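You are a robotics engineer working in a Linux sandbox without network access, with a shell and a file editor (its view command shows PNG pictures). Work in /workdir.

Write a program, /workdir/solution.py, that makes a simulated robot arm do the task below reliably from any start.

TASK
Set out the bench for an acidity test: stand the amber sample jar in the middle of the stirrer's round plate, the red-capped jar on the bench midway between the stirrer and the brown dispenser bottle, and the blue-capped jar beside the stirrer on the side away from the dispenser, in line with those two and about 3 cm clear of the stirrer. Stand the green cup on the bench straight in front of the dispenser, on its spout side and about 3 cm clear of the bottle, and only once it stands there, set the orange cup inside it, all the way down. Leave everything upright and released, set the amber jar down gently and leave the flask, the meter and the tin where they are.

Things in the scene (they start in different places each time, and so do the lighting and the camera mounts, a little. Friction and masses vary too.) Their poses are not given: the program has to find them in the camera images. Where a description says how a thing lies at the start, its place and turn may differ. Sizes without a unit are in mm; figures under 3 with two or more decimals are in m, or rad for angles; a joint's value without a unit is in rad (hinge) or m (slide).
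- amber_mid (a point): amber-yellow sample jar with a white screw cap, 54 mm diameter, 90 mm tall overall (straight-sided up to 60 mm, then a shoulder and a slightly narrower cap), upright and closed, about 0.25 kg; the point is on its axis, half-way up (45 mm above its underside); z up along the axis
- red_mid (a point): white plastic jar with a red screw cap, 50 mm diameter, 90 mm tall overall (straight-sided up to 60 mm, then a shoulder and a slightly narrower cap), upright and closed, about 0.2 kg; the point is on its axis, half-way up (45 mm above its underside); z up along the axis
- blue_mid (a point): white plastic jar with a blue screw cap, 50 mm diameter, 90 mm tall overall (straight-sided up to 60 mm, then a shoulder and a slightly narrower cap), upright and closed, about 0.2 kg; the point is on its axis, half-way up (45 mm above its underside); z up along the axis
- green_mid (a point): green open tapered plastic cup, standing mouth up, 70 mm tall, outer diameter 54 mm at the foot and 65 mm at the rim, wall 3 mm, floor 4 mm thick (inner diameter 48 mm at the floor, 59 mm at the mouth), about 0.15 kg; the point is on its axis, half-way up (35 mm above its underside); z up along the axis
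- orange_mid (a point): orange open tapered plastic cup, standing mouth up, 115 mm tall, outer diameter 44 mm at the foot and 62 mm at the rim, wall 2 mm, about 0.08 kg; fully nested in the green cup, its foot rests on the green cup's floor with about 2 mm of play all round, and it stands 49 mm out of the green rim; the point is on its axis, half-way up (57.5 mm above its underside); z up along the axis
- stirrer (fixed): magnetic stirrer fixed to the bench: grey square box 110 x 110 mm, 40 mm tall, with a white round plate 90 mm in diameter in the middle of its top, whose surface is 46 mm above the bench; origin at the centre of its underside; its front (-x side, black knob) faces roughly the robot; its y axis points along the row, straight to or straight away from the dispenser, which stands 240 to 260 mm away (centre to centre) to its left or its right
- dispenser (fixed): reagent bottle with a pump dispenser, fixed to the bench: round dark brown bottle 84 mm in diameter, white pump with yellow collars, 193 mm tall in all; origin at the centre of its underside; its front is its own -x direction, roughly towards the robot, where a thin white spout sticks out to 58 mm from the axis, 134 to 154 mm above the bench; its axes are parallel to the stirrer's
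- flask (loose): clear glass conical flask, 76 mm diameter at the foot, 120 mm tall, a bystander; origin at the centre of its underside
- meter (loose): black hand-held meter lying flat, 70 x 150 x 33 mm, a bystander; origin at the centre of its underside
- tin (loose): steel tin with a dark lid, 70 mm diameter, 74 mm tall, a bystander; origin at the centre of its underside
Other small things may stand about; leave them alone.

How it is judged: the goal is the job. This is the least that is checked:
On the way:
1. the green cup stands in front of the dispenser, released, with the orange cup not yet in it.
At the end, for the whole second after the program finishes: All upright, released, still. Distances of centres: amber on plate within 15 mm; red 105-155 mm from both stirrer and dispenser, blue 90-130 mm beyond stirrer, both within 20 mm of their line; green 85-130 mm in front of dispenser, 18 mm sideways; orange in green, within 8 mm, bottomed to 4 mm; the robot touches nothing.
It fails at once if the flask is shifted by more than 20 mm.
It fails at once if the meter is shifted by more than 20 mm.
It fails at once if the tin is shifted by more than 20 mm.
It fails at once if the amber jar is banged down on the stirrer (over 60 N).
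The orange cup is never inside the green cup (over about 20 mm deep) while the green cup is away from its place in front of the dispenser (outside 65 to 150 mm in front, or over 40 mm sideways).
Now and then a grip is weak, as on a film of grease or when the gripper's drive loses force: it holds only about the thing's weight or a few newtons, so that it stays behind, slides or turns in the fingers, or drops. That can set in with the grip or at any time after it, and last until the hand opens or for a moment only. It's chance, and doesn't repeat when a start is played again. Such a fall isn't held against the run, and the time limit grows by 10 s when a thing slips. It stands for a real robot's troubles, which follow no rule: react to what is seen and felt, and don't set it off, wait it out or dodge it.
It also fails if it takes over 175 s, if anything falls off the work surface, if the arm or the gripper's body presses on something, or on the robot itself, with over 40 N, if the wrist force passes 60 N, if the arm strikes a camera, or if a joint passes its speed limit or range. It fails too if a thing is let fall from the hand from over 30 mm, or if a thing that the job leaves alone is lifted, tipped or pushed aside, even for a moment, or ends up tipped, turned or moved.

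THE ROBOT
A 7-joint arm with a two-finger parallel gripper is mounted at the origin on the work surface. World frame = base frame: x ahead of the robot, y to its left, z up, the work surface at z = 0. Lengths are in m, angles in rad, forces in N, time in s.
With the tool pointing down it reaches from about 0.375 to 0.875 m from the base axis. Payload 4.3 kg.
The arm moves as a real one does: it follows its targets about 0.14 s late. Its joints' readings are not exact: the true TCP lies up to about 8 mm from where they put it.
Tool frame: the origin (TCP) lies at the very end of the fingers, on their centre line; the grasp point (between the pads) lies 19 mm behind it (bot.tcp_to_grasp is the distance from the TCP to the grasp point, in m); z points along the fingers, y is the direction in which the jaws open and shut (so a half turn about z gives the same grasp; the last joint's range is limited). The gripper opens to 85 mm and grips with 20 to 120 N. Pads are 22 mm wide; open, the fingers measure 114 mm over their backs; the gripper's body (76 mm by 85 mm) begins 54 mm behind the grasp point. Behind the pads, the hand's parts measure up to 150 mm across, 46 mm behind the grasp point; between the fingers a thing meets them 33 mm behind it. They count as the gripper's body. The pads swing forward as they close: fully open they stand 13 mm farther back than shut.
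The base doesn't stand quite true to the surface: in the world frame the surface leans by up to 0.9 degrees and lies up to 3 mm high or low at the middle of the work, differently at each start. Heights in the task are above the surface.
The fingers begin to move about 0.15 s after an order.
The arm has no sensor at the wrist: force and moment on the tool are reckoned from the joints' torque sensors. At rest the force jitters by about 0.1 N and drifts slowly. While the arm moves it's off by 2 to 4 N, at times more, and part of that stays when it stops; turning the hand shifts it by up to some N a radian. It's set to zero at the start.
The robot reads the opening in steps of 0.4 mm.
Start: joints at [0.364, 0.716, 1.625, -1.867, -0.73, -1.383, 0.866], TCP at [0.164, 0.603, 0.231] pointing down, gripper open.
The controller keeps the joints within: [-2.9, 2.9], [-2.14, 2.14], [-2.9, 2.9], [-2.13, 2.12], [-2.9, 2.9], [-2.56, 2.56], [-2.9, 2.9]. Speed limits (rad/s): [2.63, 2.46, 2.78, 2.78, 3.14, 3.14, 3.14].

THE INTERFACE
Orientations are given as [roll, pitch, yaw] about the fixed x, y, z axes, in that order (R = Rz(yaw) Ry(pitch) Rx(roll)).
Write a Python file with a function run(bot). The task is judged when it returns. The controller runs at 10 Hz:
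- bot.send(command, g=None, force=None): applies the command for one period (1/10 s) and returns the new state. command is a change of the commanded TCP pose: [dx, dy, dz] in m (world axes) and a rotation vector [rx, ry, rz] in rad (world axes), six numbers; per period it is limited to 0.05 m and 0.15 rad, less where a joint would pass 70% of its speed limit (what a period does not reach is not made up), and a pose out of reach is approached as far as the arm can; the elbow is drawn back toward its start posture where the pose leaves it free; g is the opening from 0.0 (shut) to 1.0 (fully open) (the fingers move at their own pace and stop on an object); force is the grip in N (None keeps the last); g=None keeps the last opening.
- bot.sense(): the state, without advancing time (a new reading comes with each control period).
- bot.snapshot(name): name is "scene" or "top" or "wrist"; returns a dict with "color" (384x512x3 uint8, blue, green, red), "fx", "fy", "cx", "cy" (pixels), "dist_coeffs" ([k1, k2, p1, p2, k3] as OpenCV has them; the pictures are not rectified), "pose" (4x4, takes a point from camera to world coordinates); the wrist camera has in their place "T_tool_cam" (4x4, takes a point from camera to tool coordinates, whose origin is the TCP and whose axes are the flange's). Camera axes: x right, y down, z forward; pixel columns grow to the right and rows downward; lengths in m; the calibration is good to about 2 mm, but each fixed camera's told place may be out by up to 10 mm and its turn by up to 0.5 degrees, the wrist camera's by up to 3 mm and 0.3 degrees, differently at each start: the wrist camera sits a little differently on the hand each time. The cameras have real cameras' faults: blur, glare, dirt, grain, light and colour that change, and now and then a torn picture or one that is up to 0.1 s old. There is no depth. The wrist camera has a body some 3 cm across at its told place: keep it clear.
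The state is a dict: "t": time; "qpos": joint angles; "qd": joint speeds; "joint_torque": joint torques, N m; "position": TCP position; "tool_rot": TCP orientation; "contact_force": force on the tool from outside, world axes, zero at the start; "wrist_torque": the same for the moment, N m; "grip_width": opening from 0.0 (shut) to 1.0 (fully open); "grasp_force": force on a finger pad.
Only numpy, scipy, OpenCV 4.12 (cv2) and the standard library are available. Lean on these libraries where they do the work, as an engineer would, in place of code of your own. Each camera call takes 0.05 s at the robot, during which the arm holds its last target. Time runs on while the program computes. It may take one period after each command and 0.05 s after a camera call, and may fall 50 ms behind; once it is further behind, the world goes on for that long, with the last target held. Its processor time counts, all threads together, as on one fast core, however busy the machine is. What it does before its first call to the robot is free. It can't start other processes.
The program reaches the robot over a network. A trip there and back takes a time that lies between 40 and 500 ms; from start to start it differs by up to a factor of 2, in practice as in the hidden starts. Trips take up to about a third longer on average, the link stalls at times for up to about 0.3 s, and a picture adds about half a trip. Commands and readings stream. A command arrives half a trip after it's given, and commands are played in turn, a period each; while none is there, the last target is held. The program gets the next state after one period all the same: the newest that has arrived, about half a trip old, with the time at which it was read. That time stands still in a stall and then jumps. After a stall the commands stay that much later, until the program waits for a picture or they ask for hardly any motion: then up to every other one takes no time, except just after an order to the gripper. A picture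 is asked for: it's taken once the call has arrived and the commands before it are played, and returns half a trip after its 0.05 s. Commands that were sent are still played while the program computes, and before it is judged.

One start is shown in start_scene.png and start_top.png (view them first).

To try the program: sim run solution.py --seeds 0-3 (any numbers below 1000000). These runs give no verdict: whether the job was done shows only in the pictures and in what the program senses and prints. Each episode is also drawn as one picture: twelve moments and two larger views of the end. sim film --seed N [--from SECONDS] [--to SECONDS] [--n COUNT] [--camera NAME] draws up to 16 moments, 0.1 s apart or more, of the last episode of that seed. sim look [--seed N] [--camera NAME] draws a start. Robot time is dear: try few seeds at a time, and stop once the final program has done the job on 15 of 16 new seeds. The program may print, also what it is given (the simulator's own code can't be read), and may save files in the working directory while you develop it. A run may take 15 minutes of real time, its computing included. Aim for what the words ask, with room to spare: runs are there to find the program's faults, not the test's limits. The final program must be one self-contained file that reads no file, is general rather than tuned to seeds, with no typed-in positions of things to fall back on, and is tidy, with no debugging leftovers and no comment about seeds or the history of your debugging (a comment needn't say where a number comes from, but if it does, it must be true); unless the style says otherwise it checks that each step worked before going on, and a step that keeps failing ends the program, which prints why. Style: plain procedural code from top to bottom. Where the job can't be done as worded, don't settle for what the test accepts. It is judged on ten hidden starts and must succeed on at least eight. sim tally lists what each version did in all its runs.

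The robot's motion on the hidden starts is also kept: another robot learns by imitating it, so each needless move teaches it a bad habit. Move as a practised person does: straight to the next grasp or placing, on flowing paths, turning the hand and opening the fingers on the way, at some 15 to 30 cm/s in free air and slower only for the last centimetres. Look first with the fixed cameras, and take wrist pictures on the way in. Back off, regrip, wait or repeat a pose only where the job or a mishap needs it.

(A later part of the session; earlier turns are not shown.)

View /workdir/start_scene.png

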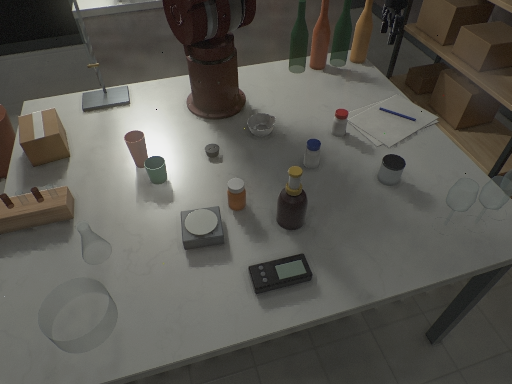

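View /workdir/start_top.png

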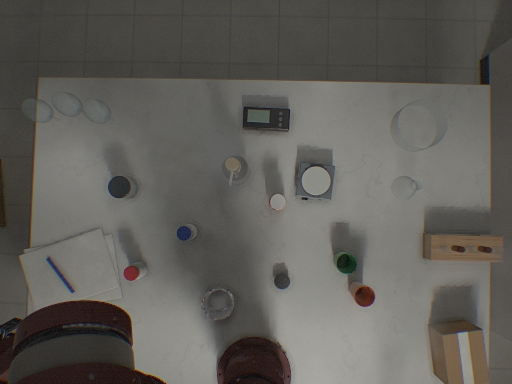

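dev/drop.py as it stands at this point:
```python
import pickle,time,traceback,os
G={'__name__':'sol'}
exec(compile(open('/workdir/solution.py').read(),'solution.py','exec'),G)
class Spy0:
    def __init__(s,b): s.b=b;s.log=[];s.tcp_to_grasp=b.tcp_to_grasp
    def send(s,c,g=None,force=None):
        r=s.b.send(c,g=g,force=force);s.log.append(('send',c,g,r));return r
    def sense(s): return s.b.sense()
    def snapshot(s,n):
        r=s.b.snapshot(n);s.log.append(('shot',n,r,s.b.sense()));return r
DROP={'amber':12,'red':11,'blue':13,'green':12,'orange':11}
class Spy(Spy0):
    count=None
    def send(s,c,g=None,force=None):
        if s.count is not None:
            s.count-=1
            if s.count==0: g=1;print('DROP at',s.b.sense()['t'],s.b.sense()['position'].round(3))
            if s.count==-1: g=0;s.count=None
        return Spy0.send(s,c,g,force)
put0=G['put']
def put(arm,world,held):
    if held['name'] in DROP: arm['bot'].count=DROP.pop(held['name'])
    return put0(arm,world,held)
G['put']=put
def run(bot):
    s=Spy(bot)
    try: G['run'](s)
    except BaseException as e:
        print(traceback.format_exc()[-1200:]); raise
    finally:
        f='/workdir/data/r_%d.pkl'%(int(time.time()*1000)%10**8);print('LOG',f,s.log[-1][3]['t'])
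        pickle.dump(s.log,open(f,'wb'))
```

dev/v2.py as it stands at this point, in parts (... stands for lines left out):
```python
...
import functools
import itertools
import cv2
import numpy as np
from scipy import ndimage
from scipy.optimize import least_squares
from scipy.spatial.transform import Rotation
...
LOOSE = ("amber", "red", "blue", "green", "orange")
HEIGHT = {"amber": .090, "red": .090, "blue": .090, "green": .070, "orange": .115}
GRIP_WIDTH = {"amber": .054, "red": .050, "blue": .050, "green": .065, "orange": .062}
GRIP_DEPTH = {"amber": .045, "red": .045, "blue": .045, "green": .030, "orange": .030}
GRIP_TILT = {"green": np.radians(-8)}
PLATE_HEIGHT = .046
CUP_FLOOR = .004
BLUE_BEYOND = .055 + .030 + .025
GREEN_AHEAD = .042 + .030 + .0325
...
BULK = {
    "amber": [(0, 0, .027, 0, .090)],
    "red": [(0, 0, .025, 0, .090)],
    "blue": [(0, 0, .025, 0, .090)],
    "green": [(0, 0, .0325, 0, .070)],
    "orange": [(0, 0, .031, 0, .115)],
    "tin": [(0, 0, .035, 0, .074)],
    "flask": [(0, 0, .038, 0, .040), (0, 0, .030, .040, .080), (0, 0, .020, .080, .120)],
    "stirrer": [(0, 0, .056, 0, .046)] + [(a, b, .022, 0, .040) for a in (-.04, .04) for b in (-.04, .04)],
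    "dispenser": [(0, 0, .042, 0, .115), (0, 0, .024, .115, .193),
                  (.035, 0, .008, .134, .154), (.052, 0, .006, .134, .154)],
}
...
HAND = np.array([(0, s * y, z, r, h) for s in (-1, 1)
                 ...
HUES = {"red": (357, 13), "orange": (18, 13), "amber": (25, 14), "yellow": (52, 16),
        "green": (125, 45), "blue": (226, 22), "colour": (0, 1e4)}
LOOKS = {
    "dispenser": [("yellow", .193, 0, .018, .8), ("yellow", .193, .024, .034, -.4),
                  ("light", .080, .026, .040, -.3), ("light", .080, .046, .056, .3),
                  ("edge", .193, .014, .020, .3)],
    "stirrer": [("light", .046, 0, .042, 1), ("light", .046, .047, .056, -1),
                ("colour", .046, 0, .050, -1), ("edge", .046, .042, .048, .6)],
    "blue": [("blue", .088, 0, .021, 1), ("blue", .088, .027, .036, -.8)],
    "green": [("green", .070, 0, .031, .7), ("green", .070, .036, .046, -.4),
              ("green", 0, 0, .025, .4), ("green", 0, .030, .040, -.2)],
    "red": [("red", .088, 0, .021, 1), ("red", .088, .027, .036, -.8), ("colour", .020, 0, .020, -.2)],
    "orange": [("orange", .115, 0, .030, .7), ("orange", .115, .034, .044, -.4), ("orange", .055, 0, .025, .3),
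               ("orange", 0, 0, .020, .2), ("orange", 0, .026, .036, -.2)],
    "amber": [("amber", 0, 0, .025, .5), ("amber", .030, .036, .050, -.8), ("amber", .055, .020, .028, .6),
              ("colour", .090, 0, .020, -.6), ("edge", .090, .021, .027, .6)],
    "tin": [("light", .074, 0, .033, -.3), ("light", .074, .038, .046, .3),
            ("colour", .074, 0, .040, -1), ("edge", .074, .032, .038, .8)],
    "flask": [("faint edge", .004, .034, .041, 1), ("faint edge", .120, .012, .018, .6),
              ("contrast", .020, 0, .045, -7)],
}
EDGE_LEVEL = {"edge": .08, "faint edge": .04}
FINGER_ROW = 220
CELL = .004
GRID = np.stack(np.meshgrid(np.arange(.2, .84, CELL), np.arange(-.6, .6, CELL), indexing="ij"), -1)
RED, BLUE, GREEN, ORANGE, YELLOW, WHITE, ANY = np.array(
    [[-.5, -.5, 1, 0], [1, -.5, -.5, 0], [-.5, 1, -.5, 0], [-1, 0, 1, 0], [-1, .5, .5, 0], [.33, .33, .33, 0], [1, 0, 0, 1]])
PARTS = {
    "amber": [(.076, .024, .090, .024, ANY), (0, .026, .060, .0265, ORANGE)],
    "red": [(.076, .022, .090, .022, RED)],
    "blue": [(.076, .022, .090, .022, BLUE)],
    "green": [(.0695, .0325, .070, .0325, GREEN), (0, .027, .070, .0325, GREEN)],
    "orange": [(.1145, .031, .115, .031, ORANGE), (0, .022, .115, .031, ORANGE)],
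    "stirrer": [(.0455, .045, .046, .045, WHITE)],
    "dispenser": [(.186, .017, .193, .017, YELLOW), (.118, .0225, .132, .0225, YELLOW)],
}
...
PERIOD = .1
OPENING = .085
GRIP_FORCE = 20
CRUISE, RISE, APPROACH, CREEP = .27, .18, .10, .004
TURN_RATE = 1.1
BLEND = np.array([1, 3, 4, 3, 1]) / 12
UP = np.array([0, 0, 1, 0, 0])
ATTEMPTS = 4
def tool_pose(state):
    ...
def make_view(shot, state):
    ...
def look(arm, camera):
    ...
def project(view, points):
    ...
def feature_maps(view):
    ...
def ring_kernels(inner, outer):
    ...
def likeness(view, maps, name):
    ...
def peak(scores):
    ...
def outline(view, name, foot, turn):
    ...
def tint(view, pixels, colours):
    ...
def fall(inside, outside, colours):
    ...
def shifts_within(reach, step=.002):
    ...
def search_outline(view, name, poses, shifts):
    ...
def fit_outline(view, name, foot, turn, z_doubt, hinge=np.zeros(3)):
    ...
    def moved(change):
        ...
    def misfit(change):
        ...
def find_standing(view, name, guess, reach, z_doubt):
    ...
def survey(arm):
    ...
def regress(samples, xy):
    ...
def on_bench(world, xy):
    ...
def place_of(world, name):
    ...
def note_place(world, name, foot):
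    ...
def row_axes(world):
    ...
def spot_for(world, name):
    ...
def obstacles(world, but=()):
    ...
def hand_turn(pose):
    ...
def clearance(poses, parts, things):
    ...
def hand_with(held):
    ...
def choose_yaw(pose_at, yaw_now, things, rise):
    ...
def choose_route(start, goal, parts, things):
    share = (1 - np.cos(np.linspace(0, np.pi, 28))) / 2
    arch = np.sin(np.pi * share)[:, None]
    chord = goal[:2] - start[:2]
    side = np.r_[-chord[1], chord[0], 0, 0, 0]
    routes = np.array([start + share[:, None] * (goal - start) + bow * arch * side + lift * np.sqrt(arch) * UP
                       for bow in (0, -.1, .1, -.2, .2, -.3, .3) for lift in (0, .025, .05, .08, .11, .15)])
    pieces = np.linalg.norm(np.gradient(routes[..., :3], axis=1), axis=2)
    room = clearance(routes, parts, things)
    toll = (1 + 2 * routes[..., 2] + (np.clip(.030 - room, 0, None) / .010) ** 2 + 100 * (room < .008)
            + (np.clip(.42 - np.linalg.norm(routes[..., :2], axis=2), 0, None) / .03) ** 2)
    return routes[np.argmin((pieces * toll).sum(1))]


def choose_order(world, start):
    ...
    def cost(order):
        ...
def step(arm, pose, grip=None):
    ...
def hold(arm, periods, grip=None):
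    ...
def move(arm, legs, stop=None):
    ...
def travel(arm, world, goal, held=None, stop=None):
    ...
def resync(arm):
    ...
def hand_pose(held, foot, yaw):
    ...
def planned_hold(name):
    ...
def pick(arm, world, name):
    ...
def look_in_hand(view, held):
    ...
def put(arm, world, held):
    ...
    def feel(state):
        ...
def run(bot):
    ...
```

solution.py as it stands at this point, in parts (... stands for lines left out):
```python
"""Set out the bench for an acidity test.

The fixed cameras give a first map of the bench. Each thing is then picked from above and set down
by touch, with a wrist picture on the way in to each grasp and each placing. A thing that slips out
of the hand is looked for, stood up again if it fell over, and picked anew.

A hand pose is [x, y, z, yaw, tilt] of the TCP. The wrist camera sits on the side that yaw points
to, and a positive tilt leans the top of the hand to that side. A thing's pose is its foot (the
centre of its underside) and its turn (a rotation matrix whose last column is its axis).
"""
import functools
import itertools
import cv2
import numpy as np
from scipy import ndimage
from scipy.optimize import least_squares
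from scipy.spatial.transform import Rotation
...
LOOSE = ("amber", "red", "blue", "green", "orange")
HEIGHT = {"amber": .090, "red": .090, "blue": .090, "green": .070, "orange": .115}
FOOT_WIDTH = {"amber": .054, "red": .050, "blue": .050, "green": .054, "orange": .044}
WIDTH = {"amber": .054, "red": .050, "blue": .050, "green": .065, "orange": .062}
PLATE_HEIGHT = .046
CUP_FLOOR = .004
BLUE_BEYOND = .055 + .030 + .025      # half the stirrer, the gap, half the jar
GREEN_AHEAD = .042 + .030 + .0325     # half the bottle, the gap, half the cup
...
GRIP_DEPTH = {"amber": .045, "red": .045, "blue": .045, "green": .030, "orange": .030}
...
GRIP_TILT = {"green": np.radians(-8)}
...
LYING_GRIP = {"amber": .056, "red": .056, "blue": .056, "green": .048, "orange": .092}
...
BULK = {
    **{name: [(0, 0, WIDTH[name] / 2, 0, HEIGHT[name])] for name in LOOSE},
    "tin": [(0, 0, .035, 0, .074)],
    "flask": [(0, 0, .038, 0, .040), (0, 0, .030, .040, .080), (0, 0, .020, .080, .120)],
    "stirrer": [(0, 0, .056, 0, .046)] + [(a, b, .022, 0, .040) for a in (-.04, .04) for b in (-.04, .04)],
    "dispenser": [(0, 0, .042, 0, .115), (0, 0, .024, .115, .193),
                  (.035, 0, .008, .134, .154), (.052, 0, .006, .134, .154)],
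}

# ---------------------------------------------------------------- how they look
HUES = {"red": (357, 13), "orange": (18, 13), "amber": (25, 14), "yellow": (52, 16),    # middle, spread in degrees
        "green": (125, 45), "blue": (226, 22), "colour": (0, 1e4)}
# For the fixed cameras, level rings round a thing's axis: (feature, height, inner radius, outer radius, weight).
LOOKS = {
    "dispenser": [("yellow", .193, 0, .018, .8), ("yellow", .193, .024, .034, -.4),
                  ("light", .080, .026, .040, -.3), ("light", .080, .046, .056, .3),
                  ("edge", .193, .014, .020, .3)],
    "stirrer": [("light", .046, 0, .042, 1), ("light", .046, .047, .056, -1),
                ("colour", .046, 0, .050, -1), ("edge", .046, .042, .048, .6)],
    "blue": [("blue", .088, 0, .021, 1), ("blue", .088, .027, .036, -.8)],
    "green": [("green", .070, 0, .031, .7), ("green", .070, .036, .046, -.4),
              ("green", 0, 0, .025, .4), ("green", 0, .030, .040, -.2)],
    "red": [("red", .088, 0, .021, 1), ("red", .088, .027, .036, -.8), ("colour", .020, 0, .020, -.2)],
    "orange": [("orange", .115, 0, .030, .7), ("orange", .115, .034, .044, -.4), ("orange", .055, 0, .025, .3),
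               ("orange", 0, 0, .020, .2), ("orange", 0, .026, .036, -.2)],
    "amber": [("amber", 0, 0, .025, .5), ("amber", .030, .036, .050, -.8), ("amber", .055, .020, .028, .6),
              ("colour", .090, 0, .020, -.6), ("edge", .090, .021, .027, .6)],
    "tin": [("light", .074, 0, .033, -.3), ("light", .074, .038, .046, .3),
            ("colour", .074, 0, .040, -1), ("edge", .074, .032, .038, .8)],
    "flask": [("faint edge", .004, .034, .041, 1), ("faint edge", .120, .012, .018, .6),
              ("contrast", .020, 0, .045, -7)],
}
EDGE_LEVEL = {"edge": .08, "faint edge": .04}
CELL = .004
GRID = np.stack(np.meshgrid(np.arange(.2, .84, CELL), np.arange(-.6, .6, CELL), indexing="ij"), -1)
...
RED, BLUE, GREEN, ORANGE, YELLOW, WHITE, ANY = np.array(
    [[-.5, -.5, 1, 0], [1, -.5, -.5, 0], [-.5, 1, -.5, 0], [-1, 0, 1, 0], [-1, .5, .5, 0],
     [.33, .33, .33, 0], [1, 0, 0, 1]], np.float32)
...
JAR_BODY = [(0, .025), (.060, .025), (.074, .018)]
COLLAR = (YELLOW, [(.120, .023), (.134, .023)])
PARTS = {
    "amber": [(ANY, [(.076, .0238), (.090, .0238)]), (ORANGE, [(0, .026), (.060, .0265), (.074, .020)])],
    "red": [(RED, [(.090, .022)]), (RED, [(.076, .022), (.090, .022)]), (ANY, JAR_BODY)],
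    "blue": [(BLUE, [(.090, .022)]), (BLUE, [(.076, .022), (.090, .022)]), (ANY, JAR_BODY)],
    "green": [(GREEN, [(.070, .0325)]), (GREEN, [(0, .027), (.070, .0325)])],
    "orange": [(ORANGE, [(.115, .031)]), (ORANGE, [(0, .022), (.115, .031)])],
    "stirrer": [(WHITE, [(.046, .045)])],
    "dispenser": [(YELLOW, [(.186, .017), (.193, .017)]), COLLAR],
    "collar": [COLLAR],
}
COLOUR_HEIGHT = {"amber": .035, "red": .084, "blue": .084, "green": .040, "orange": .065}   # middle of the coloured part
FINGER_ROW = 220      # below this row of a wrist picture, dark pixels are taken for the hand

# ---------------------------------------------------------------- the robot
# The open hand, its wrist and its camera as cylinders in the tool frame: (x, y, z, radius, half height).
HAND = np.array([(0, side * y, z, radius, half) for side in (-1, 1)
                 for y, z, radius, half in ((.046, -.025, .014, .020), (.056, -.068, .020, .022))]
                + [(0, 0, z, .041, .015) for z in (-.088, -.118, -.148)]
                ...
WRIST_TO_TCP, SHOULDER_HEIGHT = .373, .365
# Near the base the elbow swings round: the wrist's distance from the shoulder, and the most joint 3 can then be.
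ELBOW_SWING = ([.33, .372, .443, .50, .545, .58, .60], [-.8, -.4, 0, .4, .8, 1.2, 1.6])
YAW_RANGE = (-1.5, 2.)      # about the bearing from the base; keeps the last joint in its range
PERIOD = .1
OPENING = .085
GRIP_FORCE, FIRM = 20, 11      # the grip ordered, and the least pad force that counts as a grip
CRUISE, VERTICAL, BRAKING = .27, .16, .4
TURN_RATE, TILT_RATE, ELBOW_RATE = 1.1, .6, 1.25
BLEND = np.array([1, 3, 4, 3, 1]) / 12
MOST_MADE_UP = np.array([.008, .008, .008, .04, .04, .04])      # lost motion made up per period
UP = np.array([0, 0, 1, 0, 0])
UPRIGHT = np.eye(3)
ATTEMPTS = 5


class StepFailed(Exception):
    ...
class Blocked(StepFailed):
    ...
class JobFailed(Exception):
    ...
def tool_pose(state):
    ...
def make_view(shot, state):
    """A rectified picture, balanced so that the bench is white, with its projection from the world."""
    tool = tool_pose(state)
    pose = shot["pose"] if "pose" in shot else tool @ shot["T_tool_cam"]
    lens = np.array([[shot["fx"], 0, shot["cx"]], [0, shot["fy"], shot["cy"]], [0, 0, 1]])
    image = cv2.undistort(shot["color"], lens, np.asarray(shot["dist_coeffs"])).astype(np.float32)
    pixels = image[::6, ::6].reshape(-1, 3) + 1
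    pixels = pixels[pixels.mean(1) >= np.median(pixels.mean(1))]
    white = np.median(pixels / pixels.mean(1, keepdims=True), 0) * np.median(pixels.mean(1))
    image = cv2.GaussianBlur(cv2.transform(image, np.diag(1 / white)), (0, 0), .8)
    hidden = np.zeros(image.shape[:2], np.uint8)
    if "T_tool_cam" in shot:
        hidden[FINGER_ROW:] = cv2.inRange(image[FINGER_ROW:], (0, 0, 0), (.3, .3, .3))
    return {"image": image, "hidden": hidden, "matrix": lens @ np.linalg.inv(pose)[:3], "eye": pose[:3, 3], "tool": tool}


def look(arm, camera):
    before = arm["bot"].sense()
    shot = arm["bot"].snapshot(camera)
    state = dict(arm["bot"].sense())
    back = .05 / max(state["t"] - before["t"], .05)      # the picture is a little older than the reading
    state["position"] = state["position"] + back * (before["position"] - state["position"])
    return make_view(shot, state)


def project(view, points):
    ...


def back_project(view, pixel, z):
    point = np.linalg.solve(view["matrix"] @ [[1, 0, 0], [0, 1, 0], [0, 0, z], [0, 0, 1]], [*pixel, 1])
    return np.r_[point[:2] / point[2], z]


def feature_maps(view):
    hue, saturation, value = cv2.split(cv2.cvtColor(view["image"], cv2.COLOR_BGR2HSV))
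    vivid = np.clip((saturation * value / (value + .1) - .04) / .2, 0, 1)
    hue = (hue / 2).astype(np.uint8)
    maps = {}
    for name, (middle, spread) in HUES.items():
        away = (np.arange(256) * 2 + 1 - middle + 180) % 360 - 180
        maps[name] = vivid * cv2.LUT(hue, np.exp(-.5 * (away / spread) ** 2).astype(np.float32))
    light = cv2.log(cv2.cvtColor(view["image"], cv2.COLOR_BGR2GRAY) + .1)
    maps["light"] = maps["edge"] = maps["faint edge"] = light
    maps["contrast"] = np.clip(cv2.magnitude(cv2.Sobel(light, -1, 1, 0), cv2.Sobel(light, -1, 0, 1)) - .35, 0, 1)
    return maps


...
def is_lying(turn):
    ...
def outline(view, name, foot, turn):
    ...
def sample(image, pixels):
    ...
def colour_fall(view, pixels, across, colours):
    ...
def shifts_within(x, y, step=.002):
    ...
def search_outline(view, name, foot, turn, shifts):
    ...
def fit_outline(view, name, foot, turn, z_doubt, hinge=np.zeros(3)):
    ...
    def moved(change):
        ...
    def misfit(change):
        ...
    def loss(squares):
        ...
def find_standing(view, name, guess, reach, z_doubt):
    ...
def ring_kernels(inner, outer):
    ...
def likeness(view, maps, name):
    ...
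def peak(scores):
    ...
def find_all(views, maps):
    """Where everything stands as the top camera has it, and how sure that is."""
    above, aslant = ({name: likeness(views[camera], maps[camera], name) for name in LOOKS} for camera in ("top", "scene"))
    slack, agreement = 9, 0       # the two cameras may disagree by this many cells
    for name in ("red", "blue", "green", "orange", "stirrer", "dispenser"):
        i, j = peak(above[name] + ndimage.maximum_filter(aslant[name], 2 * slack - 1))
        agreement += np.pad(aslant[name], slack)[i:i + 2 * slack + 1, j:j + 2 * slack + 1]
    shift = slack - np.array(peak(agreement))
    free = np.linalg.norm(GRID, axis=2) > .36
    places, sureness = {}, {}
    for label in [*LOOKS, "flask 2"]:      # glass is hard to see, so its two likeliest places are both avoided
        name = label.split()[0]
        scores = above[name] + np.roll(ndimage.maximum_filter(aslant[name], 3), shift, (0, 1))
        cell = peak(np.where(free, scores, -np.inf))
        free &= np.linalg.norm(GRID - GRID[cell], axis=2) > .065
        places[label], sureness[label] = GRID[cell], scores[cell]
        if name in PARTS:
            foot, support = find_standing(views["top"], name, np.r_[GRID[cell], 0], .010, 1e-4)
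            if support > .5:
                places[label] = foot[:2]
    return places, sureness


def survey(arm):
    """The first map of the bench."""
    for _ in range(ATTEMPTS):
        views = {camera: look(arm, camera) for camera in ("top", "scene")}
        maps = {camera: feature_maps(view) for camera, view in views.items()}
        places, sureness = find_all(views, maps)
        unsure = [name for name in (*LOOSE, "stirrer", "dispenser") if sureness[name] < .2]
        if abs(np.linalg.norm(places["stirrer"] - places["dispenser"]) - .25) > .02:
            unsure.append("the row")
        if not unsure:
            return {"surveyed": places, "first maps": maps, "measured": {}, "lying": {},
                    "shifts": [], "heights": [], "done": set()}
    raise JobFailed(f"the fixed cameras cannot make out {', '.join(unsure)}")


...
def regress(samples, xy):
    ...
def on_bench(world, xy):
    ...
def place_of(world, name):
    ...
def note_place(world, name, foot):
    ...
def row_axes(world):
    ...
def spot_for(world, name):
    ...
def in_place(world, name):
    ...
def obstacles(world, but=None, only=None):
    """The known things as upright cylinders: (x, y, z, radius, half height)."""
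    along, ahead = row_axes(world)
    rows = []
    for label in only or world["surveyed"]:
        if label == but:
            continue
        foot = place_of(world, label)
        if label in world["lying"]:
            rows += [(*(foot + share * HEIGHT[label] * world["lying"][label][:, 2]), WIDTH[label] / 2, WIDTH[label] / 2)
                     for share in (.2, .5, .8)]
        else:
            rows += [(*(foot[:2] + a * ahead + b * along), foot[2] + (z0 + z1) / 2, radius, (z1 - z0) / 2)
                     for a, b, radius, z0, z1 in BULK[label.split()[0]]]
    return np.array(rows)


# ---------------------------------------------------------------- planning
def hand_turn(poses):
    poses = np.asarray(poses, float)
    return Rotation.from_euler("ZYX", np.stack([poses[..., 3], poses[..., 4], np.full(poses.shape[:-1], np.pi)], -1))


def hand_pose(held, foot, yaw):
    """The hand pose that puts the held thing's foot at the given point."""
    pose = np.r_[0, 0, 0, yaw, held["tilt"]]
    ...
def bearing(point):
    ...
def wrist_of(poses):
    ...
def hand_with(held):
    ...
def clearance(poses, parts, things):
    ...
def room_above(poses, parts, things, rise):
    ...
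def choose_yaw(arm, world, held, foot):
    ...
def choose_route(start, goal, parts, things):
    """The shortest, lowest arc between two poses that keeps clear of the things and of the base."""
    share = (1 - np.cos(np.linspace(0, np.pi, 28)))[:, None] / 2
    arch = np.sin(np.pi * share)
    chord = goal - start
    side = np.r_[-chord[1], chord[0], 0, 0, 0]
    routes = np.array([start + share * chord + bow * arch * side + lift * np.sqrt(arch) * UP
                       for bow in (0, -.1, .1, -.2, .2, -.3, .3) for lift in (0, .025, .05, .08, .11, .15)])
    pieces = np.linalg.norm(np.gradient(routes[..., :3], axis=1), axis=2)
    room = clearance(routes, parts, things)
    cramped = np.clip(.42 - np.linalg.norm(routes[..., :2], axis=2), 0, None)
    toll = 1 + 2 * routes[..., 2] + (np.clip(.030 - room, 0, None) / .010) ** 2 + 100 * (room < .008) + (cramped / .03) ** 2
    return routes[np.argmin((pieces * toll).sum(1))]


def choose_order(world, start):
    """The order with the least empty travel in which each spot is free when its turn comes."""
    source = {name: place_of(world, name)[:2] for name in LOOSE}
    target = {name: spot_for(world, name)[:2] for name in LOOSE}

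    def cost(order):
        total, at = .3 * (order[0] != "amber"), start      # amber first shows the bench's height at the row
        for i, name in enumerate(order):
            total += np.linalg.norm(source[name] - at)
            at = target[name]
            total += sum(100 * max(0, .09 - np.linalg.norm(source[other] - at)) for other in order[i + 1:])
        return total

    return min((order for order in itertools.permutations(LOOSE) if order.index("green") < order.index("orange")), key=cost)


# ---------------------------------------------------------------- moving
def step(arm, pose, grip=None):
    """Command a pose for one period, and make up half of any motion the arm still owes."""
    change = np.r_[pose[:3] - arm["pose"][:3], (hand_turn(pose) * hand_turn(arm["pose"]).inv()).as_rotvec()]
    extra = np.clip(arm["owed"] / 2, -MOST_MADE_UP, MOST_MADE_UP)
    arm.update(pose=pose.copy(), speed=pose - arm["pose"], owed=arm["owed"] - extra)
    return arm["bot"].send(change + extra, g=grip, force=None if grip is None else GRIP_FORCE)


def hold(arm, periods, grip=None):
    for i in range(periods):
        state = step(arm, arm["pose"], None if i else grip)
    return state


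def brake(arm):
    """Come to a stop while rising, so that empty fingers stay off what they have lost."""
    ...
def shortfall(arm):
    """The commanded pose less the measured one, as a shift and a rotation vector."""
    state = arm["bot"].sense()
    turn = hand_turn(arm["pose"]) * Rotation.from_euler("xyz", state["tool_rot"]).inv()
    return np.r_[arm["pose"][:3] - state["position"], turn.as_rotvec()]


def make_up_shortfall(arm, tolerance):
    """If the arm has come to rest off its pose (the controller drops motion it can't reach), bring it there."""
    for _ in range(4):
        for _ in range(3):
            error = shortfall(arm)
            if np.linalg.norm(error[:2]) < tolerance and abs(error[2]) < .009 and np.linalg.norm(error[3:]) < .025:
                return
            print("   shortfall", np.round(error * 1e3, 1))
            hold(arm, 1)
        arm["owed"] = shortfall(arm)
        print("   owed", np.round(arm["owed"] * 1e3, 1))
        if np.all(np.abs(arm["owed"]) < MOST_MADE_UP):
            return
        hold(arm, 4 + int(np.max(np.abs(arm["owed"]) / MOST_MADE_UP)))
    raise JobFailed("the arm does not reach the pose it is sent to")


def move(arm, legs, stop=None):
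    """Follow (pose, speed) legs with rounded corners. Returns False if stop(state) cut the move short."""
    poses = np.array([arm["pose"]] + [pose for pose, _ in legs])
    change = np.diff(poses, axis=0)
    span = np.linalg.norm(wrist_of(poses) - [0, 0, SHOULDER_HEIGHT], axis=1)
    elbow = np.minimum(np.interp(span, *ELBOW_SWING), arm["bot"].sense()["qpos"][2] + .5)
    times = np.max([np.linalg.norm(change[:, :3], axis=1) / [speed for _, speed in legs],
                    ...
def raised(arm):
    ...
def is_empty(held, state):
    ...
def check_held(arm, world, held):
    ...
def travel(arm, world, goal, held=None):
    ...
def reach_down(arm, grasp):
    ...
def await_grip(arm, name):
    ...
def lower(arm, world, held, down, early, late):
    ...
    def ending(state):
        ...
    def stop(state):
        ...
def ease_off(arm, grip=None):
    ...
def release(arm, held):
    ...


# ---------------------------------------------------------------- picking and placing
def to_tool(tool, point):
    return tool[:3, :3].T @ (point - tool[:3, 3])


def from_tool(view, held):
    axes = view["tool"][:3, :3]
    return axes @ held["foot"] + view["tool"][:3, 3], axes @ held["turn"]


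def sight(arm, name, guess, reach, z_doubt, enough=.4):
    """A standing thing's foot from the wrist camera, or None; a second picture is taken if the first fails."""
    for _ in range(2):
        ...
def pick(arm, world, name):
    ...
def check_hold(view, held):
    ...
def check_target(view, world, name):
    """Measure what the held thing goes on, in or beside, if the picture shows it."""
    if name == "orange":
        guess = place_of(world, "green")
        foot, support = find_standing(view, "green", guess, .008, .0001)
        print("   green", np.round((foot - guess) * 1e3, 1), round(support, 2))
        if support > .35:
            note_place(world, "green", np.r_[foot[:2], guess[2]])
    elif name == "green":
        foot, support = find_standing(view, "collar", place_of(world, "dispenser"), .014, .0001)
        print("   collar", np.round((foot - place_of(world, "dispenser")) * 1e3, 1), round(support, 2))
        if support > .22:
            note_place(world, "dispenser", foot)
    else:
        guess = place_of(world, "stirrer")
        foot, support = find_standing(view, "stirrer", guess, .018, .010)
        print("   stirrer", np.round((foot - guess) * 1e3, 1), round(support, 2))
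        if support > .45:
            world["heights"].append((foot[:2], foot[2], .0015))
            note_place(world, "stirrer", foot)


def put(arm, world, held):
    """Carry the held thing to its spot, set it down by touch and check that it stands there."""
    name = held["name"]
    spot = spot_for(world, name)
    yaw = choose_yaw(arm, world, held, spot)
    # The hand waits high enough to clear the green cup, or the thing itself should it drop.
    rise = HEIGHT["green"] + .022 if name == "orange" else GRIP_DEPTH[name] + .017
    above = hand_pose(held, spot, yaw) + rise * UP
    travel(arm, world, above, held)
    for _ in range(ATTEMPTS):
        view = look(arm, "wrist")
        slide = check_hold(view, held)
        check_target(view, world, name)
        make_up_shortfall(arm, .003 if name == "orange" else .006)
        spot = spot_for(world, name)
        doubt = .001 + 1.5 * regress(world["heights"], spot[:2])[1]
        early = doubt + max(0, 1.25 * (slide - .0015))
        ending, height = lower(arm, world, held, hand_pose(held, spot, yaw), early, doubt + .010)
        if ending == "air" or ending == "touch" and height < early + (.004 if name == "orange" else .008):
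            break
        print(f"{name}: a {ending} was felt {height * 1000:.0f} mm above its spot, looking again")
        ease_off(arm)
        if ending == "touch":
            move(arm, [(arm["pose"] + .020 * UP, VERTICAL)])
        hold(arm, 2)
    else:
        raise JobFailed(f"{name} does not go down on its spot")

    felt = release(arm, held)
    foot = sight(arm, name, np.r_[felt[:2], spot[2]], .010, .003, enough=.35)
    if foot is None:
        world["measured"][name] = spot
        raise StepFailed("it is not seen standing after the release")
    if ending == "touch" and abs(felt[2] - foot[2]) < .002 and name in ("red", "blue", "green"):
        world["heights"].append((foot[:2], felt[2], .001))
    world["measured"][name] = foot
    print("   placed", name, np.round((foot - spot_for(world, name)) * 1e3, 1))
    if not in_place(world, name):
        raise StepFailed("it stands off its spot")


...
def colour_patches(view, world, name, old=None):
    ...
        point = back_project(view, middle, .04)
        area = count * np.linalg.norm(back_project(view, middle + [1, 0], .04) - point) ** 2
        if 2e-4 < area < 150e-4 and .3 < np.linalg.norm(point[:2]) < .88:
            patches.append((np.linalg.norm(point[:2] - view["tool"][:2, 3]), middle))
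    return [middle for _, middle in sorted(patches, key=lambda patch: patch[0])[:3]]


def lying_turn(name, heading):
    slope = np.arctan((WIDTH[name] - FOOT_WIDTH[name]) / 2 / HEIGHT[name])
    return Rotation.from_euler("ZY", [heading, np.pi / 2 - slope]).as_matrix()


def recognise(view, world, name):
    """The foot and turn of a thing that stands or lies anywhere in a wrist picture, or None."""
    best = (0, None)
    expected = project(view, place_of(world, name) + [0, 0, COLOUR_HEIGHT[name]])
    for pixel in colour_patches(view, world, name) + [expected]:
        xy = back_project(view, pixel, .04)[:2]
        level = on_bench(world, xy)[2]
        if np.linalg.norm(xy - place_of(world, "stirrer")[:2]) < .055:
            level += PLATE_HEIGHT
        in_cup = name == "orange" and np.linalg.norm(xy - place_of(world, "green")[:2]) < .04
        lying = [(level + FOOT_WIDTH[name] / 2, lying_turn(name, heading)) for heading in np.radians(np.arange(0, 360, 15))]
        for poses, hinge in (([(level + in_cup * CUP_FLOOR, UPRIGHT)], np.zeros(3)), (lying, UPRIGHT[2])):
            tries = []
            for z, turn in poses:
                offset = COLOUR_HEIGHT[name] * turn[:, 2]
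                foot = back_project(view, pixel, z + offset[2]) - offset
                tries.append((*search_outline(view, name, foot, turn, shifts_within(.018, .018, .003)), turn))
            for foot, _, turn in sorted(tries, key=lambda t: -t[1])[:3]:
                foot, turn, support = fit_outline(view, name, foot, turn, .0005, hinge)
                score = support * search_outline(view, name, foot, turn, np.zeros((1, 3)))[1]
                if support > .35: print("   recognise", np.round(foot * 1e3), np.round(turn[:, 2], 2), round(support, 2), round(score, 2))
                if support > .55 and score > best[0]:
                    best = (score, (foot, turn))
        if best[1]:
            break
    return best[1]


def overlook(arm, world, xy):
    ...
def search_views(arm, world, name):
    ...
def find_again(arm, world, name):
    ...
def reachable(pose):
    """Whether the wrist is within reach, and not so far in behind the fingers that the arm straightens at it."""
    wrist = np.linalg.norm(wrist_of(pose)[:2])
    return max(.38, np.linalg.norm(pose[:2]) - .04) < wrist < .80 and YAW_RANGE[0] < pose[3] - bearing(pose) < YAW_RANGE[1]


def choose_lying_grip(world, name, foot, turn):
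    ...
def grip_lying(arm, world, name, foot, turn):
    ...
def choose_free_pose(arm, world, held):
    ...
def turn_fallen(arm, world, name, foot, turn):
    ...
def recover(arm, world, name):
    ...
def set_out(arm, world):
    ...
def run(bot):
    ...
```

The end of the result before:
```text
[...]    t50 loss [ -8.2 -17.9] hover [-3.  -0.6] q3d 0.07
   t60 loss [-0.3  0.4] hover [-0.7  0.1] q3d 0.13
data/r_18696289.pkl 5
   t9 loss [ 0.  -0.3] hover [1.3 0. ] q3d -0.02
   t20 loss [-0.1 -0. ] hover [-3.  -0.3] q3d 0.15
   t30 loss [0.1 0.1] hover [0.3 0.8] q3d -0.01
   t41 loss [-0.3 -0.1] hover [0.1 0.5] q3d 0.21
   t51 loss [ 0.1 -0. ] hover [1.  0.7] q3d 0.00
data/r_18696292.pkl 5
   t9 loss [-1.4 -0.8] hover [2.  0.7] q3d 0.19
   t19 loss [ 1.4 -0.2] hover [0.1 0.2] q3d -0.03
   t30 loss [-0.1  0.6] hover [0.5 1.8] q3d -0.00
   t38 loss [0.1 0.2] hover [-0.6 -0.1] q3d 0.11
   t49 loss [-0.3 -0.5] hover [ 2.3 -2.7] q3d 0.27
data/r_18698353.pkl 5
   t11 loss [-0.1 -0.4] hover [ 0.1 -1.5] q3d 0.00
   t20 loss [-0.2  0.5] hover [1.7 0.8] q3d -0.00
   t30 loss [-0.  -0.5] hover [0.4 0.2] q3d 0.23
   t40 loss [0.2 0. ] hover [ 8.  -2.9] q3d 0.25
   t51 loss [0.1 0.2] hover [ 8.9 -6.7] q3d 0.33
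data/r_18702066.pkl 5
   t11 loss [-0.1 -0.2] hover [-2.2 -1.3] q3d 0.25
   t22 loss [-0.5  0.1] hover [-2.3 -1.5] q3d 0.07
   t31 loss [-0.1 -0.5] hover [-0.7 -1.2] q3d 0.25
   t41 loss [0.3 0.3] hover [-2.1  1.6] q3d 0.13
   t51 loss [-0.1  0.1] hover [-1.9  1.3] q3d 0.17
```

```bash
cd /workdir && cat > /tmp/e.py <<'E'
exec(open('dev/ed.py').read())
between('def make_up_shortfall','def move(','''def make_up_shortfall(arm, tolerance):
    """Wait until the arm is at its pose; if it comes to rest elsewhere (the controller drops motion), bring it there."""
    for _ in range(ATTEMPTS):
        for waited in range(20):
            error = shortfall(arm)
            if np.linalg.norm(error[:2]) < tolerance and abs(error[2]) < .009 and np.linalg.norm(error[3:]) < .025:
                return
            print("   shortfall", np.round(error * 1e3, 1))
            if np.abs(hold(arm, 1)["qd"]).max() < .05 and waited > 5:
                break
        arm["owed"] = shortfall(arm)
        print("   owed", np.round(arm["owed"] * 1e3, 1))
        if np.all(np.abs(arm["owed"]) < MOST_MADE_UP):
            return
        hold(arm, int(np.max(np.abs(arm["owed"]) / MOST_MADE_UP)))
    raise JobFailed("the arm does not reach the pose it is sent to")


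''')
rep('make_up_shortfall(arm, .003 if name == "orange" else .006)','make_up_shortfall(arm, .004 if name == "orange" else .009)')
done()
E
python3 /tmp/e.py
sed -i "s/^DROP=.*/DROP={'red':11,'blue':13,'green':12}/" dev/drop.py
sim run dev/drop.py --seeds 9,30 2>&1 | grep -v "in hand\|stirrer \[\|near \[\|recognise" | cut -c1-150
```

```text
seed 9: ran (84.13 s, 0.84 s of it while the program computed)
  peaks (forces smoothed over 0.04 s; joint_speed as a share of its limit): {'wrist_N': 28.68, 'joint_speed': 0.63}
  printed:
       sight amber [557. 337.   0.] [-7.4  0.  -1.2] 0.9
       grip 5.1 52.5 19.3 [-0.4 -0.2 -0.7 -0.2  0.7  0.4]
       lower 10.7 touch [-0.2  0.1 -0. ] early 3.8 [ 0.1 -0.  -0.  14.1] yaw 1.31
       sight amber [ 661. -117.   49.] [-0.   0.4 -2.2] 0.71
       placed amber [-0.3  0.4 -2.2]
       sight green [ 496. -225.    3.] [-1.6 -3.8 -1.3] 0.93
       grip 15.1 64.5 15.3 [-0.5  1.  -1.2  1.1  1.2  0.8]
    DROP at 16.2333 [ 0.525 -0.133  0.128]
    green: it slipped out of the hand
       sight green [564. -52.   2.] [-1.5 -1.4 -0.2] 0.93
       grip 21.8 62.3 17.5 [ 1.2 -0.9 -0.1 -1.8  0.1 -1. ]
       collar [ 3. -0. -0.] 0.47
       lower 25.4 touch [-0.2 -0.1  0.8] early 2.6 [-0.2 -0.3 -0.1  9.6] yaw 0.35
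       sight green [540. 121.   1.] [-0.1 -0.8 -0.6] 0.67
       placed green [-0.3 -0.9 -1. ]
       sight orange [370. 304.  -1.] [-0.7  5.4  3.2] 0.84
       grip 29.7 59.8 17.4 [-1.1 -0.3 -1.2 -1.7  2.2  0.3]
       green [ 1.8  0.  -0. ] 0.51
       lower 33.9 touch [-0.5 -0.2  1.6] early 2.7 [ 0.2  0.5  0.4 16.4] yaw 0.35
       sight orange [541. 120.   4.] [-1.1  1.1  1.6] 0.59
       placed orange [-1.7  0.8  1.6]
       sight blue [473.  25.   2.] [-7.4  6.5 -0.1] 0.76
       grip 38.1 48.9 18.3 [ 0.2  0.4 -1.3  1.1  0.2 -0.2]
    DROP at 39.3333 [ 0.5   -0.051  0.152]
    blue: it slipped out of the hand
       sight blue [ 553. -133.    1.] [-0.6 -0.2  0.2] 0.75
       grip 45.1 48.9 18.3 [ 0.4  0.2 -0.6  0.2 -1.3 -0.2]
       lower 49.7 touch [-0.   0.4  0.5] early 2.8 [-0.2 -0.   0.2  5.4] yaw -1.45
       sight blue [ 668. -226.    2.] [-0.7  0.6 -0.2] 0.65
       placed blue [-0.7  1.  -0.5]
       sight red [ 399. -370.    3.] [ 1.6 -5.1  1.9] 0.8
       grip 54.5 48.5 18.5 [-0.1  0.7 -1.1  0.9  1.5  0.9]
    DROP at 55.5083 [ 0.411 -0.327  0.135]
    red: it slipped out of the hand
    red: it has fallen over
       grip lying [ 0.466 -0.148  0.018  1.293  0.785]
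       lying again [-0.4  7.7 -0.8] [-0.  0. -0.] 0.85
       shortfall [-3.2 -5.3 -1.5  2.   2.6 -7.4]
       shortfall [-2.9 -4.4 -0.7 -0.5  2.7 -5. ]
       grip 64.4 48.2 24.0 [ 0.5 -0.8 -1.1  2.2 -0.5 -2. ]
       free pose [ 0.463 -0.124  0.049  1.37  -0.785]
       shortfall [-1.1  1.8  0.3 31.7 -6.1  4.7]
       lower 70.3 touch [0.3 0.3 1.6] early 6.0 [ 0.  -0.   0.1  5.2] yaw 1.37
       sight red [ 466. -126.    3.] [-0.4  1.4  0.2] 0.72
       grip 76.9 48.9 18.5 [-0.7  0.2 -0.9 -0.3  1.3  0.4]
       lower 81.3 touch [-0.3  0.4 -0.3] early 2.3 [ 0.1  0.2  0.2 10.3] yaw 1.13
       sight red [652.   6.   2.] [ 0.7 -0.5 -0.9] 0.72
       placed red [ 0.3 -0.2 -0.8]
    The bench is set out.
    LOG /workdir/data/r_18914426.pkl 82.7417
seed 30: ran (63.58 s, 1.38 s of it while the program computed)
  peaks (forces smoothed over 0.04 s; joint_speed as a share of its limit): {'wrist_N': 32.14, 'joint_speed': 0.64}
  printed:
       sight blue [325. 358.   0.] [ 9.4 16.2 -5.6] 0.82
       grip 5.1 48.9 18.2 [-0.8 -0.9 -1.  -1.4  1.2  0.4]
    DROP at 6.3 [0.414 0.363 0.168]
    blue: it slipped out of the hand
    blue: it has fallen over
    blue: it lies where the hand cannot get at it
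       sight amber [479. 331.  -5.] [ 2.6 -5.   0.3] 0.86
       grip 11.8 52.9 18.8 [ 0.4  0.8 -0.8  1.5 -0.2 -0.1]
       lower 16.0 touch [-0.3  0.4  0.6] early 2.9 [0.3 0.3 0.4 7. ] yaw 1.44
       sight amber [684. 213.  44.] [0.4 0.1 0. ] 0.69
       placed amber [0.  0.6 0. ]
       sight red [511.  -0.  -2.] [ 0.1 -4.7  0. ] 0.67
       grip 21.0 48.9 18.1 [-0.6 -0.1 -0.9  0.2  0.8 -0.3]
    DROP at 21.9667 [0.548 0.03  0.107]
    red: it slipped out of the hand
       sight red [617.  75.  -2.] [0.9 0.6 0.3] 0.62
       grip 26.8 48.9 18.3 [ 0.8 -0.2 -0.6  0.2 -1.1 -0.3]
       lower 30.7 touch [-0.1 -0.2  3.3] early 8.2 [ 0.2  0.2  0.2 14.9] yaw 1.44
       sight red [687.  91.  -0.] [-1.7  0.7 -0.1] 0.62
       placed red [-1.8  0.5 -0.1]
       sight green [ 380. -275.   -2.] [ -4.7 -11.2  -1.6] 0.89
       grip 36.4 62.7 16.7 [-0.3  1.  -1.3  1.1  1.1  0.9]
    DROP at 37.55 [ 0.436 -0.206  0.087]
    green: it slipped out of the hand
       sight green [ 519. -120.   -3.] [-1.  -1.3 -0. ] 0.91
       grip 43.1 64.5 15.7 [-0.2 -0.5 -1.4 -1.6  2.  -0.3]
       collar [4.4 0.3 0. ] 0.47
       lower 47.1 touch [-0.6  0.4 -0.9] early 2.4 [-0.  -0.2 -0.   8.5] yaw 0.31
       sight green [589. -35.  -1.] [ 0.5 -0.4 -1.3] 0.63
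       placed green [-0.2 -0.1 -0.9]
       sight orange [ 296. -337.   -4.] [-2.4  0.1  0.9] 0.88
       grip 52.0 60.5 15.4 [ 0.3  0.3 -1.4  1.1 -0.4  0.1]
       green [ 1.4  1.3 -0. ] 0.44
       shortfall [-1.4 -4.1 -2.4 -5.3  3.6 -2. ]
       lower 56.6 touch [0.1 2.4 1.9] early 2.0 [0.2 0.5 0.6 9.2] yaw 0.31
       sight orange [591. -32.   2.] [-2.  -1.5  1.5] 0.67
       placed orange [-1.9  0.8  1.5]
    blue: it has fallen over
    blue: it lies where the hand cannot get at it
    blue: it has fallen over
    blue: it lies where the hand cannot get at it
    blue: it has fallen over
    blue: it lies where the hand cannot get at it
    Stopped: blue could not be set out in 5 attempts.
    LOG /workdir/data/r_18881681.pkl 62.1083
seed 9 drawn, picture: /workdir/pics/film_88_9.png
seed 30 drawn, picture: /workdir/pics/film_88_30.png
2 run
```

View /workdir/pics/film_88_30.png

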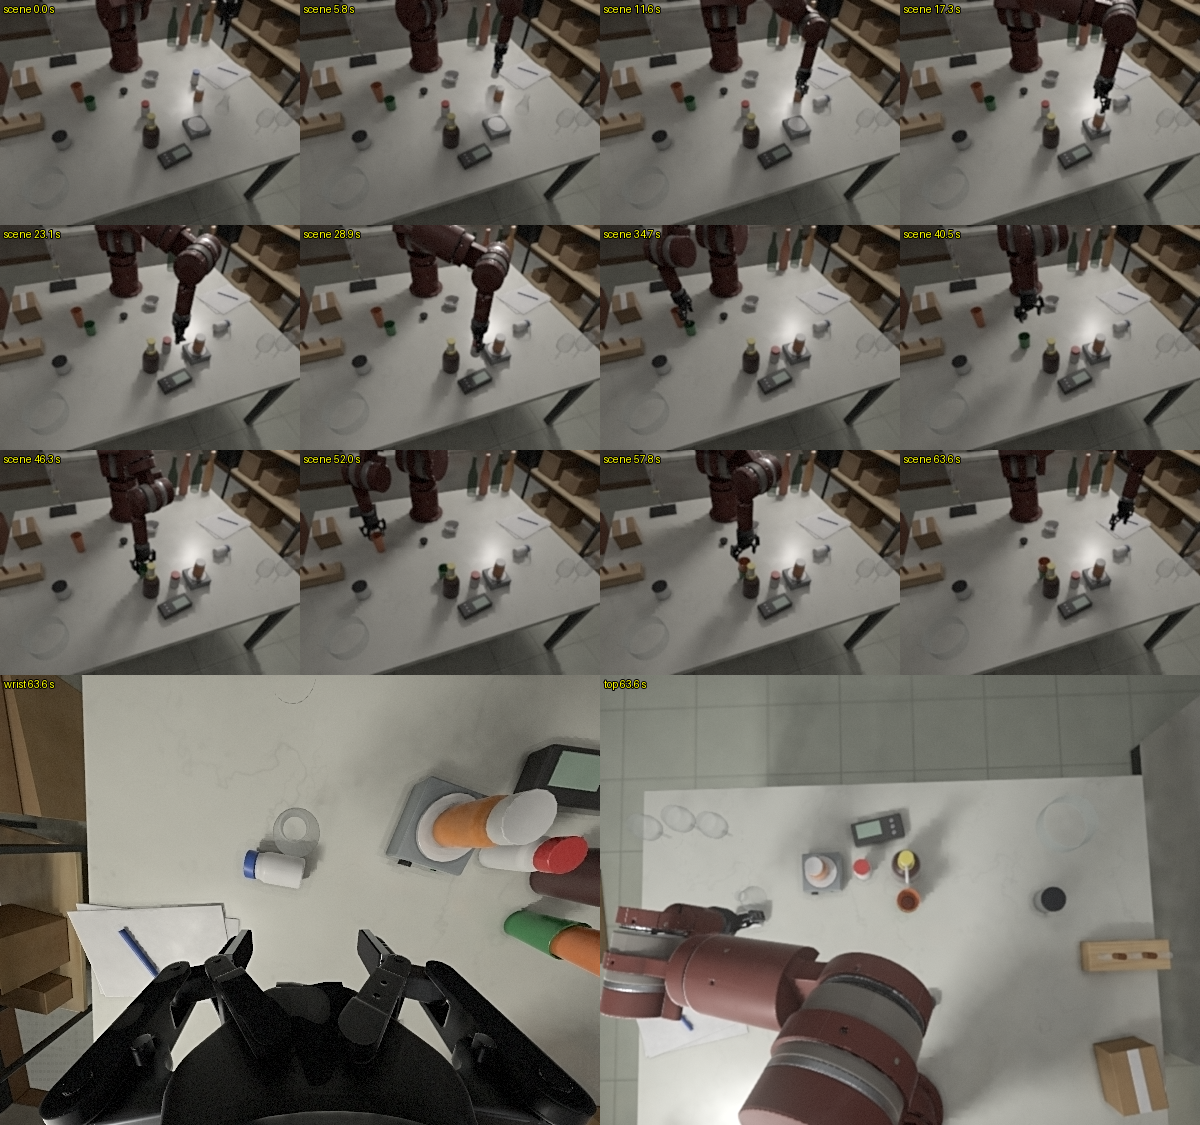

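```bash
cd /workdir && cp solution.py dev/solution_debug.py && sed -i '/print("   /d' solution.py && cat > /tmp/e.py <<'E'
exec(open('dev/ed.py').read())
rep('''by touch, with a wrist picture on the way in to each grasp and each placing. A thing that slips out
of the hand is looked for, stood up again if it fell over, and picked anew.''','''by touch, with wrist pictures on the way in to each grasp and each placing, and one to check the
result. A thing that slips out of the hand is looked for, stood up again if it fell over, and picked anew.''')
rep('''    "stirrer": [(WHITE, [(.046, .045)])],
    "dispenser"''','''    "stirrer": [(WHITE, [(.046, .045)])],
    "dispenser"''')
rep('''HUES = {"red": (357, 13), "orange": (18, 13), "amber": (25, 14), "yellow": (52, 16),    # middle, spread in degrees
''','''# Middle and spread of each hue in degrees.
HUES = {"red": (357, 13), "orange": (18, 13), "amber": (25, 14), "yellow": (52, 16),
''')
rep('''COLOUR_HEIGHT = {"amber": .035, "red": .084, "blue": .084, "green": .040, "orange": .065}   # middle of the coloured part
''','''# Height of the middle of a thing's coloured part.
COLOUR_HEIGHT = {"amber": .035, "red": .084, "blue": .084, "green": .040, "orange": .065}
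''')
rep('''CRUISE, VERTICAL, BRAKING = .27, .16, .4
TURN_RATE, TILT_RATE, ELBOW_RATE = 1.1, .6, 1.25
BLEND = np.array([1, 3, 4, 3, 1]) / 12
''','''CRUISE, VERTICAL, BRAKING = .27, .16, .4                # m/s, m/s, m/s^2
TURN_RATE, TILT_RATE, ELBOW_RATE = 1.1, .6, 1.25        # rad/s
BLEND = np.array([1, 3, 4, 3, 1]) / 12                  # smooths a path over five periods
''')
rep('''    return {"image": image, "hidden": hidden, "matrix": lens @ np.linalg.inv(pose)[:3], "eye": pose[:3, 3], "tool": tool}''',
'''    return {"image": image, "hidden": hidden, "matrix": lens @ np.linalg.inv(pose)[:3],
            "eye": pose[:3, 3], "tool": tool}''')
rep('''    above, aslant = ({name: likeness(views[camera], maps[camera], name) for name in LOOKS} for camera in ("top", "scene"))''',
'''    above, aslant = ({name: likeness(views[camera], maps[camera], name) for name in LOOKS}
                     for camera in ("top", "scene"))''')
rep('''    slack, agreement = 9, 0       # the two cameras may disagree by this many cells
''','''    slack = 9       # the two cameras may disagree by this many cells
    agreement = 0
''')
rep('''            return {"surveyed": places, "first maps": maps, "measured": {}, "lying": {},
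                    "shifts": [], "heights": [], "done": set()}''','''            return {"surveyed": places,     # xy of each thing as the fixed cameras saw it
                    "first maps": maps,
                    "measured": {},         # foot of each thing that the wrist camera has seen since
                    "lying": {},            # turn of each fallen thing
                    "shifts": [],           # samples of measured less surveyed place
                    "heights": [],          # samples of the bench's height
                    "done": set()}''')
rep('''            rows += [(*(foot + share * HEIGHT[label] * world["lying"][label][:, 2]), WIDTH[label] / 2, WIDTH[label] / 2)
                     for share in (.2, .5, .8)]''','''            length, radius = HEIGHT[label] * world["lying"][label][:, 2], WIDTH[label] / 2
            rows += [(*(foot + share * length), radius, radius) for share in (.2, .5, .8)]''')
rep('''    toll = 1 + 2 * routes[..., 2] + (np.clip(.030 - room, 0, None) / .010) ** 2 + 100 * (room < .008) + (cramped / .03) ** 2''',
'''    toll = (1 + 2 * routes[..., 2] + (np.clip(.030 - room, 0, None) / .010) ** 2 + 100 * (room < .008)
            + (cramped / .03) ** 2)''')
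rep('''    return min((order for order in itertools.permutations(LOOSE) if order.index("green") < order.index("orange")), key=cost)''',
'''    orders = [order for order in itertools.permutations(LOOSE) if order.index("green") < order.index("orange")]
    return min(orders, key=cost)''')
rep('''    """Wait until the arm is at its pose; if it comes to rest elsewhere (the controller drops motion), bring it there."""''',
'''    """See that the arm is at its pose. If it comes to rest elsewhere, send the motion that was lost again."""''')
rep('''    return max(.38, np.linalg.norm(pose[:2]) - .04) < wrist < .80 and YAW_RANGE[0] < pose[3] - bearing(pose) < YAW_RANGE[1]''',
'''    return (max(.38, np.linalg.norm(pose[:2]) - .04) < wrist < .80
            and YAW_RANGE[0] < pose[3] - bearing(pose) < YAW_RANGE[1])''')
rep('''        lying = [(level + FOOT_WIDTH[name] / 2, lying_turn(name, heading)) for heading in np.radians(np.arange(0, 360, 15))]''',
'''        lying = [(level + FOOT_WIDTH[name] / 2, lying_turn(name, heading))
                 for heading in np.radians(np.arange(0, 360, 15))]''')
rep('''def feature_maps(view):
''','''def feature_maps(view):
    """The picture's hues, brightness and strong contrast, each as a map of its own."""
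''')
rep('''def hand_turn(poses):
''','''def hand_turn(poses):
    """The tool's orientation at one or more hand poses."""
''')
rep('''def from_tool(view, held):
''','''def from_tool(view, held):
    """The held thing's foot and turn in the world when the picture was taken."""
''')
rep('''def lying_turn(name, heading):
''','''def lying_turn(name, heading):
    """The turn of a thing that lies on its side with its top towards the heading."""
''')
rep('''def hold(arm, periods, grip=None):
''','''def hold(arm, periods, grip=None):
    """Keep the pose for some periods. Returns the last state."""
''')
rep('''def look(arm, camera):
''','''def look(arm, camera):
    """Take a picture with one of the cameras."""
''')
rep('''        guess = place_of(world, "stirrer")
        foot, support = find_standing(view, "stirrer", guess, .018, .010)''','''        foot, support = find_standing(view, "stirrer", place_of(world, "stirrer"), .018, .010)''')
rep('''        if ending == "air" or ending == "touch" and height < early + (.004 if name == "orange" else .008):''',
'''        if ending == "air" or (ending == "touch" and height < early + (.004 if name == "orange" else .008)):''')
done()
E
python3 /tmp/e.py; awk 'length>120{print FILENAME": "FNR": "length}' solution.py; grep -n "print(" solution.py; python3 -m pyflakes solution.py 2>&1 | head; python3 -c "import ast;ast.parse(open('solution.py').read())"; wc -l solution.py; sed -n '/^def put/,/^# ---/p' solution.py
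```

```text
657:        print(f"{name}: the grip feels weak, taking it anew")
814:        print(f"{name}: a {ending} was felt {height * 1000:.0f} mm above its spot, looking again")
1038:        print(f"{name}: it has fallen over")
1066:            print(f"{name}: {why}")
1082:        print(f"Stopped: {why}.")
1085:    print("The bench is set out.")
1085 solution.py
def put(arm, world, held):
    """Carry the held thing to its spot, set it down by touch and check that it stands there."""
    name = held["name"]
    spot = spot_for(world, name)
    yaw = choose_yaw(arm, world, held, spot)
    # The hand waits high enough to clear the green cup, or the thing itself should it drop.
    rise = HEIGHT["green"] + .022 if name == "orange" else GRIP_DEPTH[name] + .017
    above = hand_pose(held, spot, yaw) + rise * UP
    travel(arm, world, above, held)
    for _ in range(ATTEMPTS):
        view = look(arm, "wrist")
        slide = check_hold(view, held)
        check_target(view, world, name)
        make_up_shortfall(arm, .004 if name == "orange" else .009)
        spot = spot_for(world, name)
        doubt = .001 + 1.5 * regress(world["heights"], spot[:2])[1]
        early = doubt + max(0, 1.25 * (slide - .0015))
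        ending, height = lower(arm, world, held, hand_pose(held, spot, yaw), early, doubt + .010)
        if ending == "air" or (ending == "touch" and height < early + (.004 if name == "orange" else .008)):
            break
        print(f"{name}: a {ending} was felt {height * 1000:.0f} mm above its spot, looking again")
        ease_off(arm)
        if ending == "touch":
            move(arm, [(arm["pose"] + .020 * UP, VERTICAL)])
        hold(arm, 2)
    else:
        raise JobFailed(f"{name} does not go down on its spot")

    felt = release(arm, held)
    foot = sight(arm, name, np.r_[felt[:2], spot[2]], .010, .003, enough=.35)
    if foot is None:
        world["measured"][name] = spot
        raise StepFailed("it is not seen standing after the release")
    if ending == "touch" and abs(felt[2] - foot[2]) < .002 and name in ("red", "blue", "green"):
        world["heights"].append((foot[:2], felt[2], .001))
    world["measured"][name] = foot
    if not in_place(world, name):
        raise StepFailed("it stands off its spot")


# ---------------------------------------------------------------- after a mishap
```

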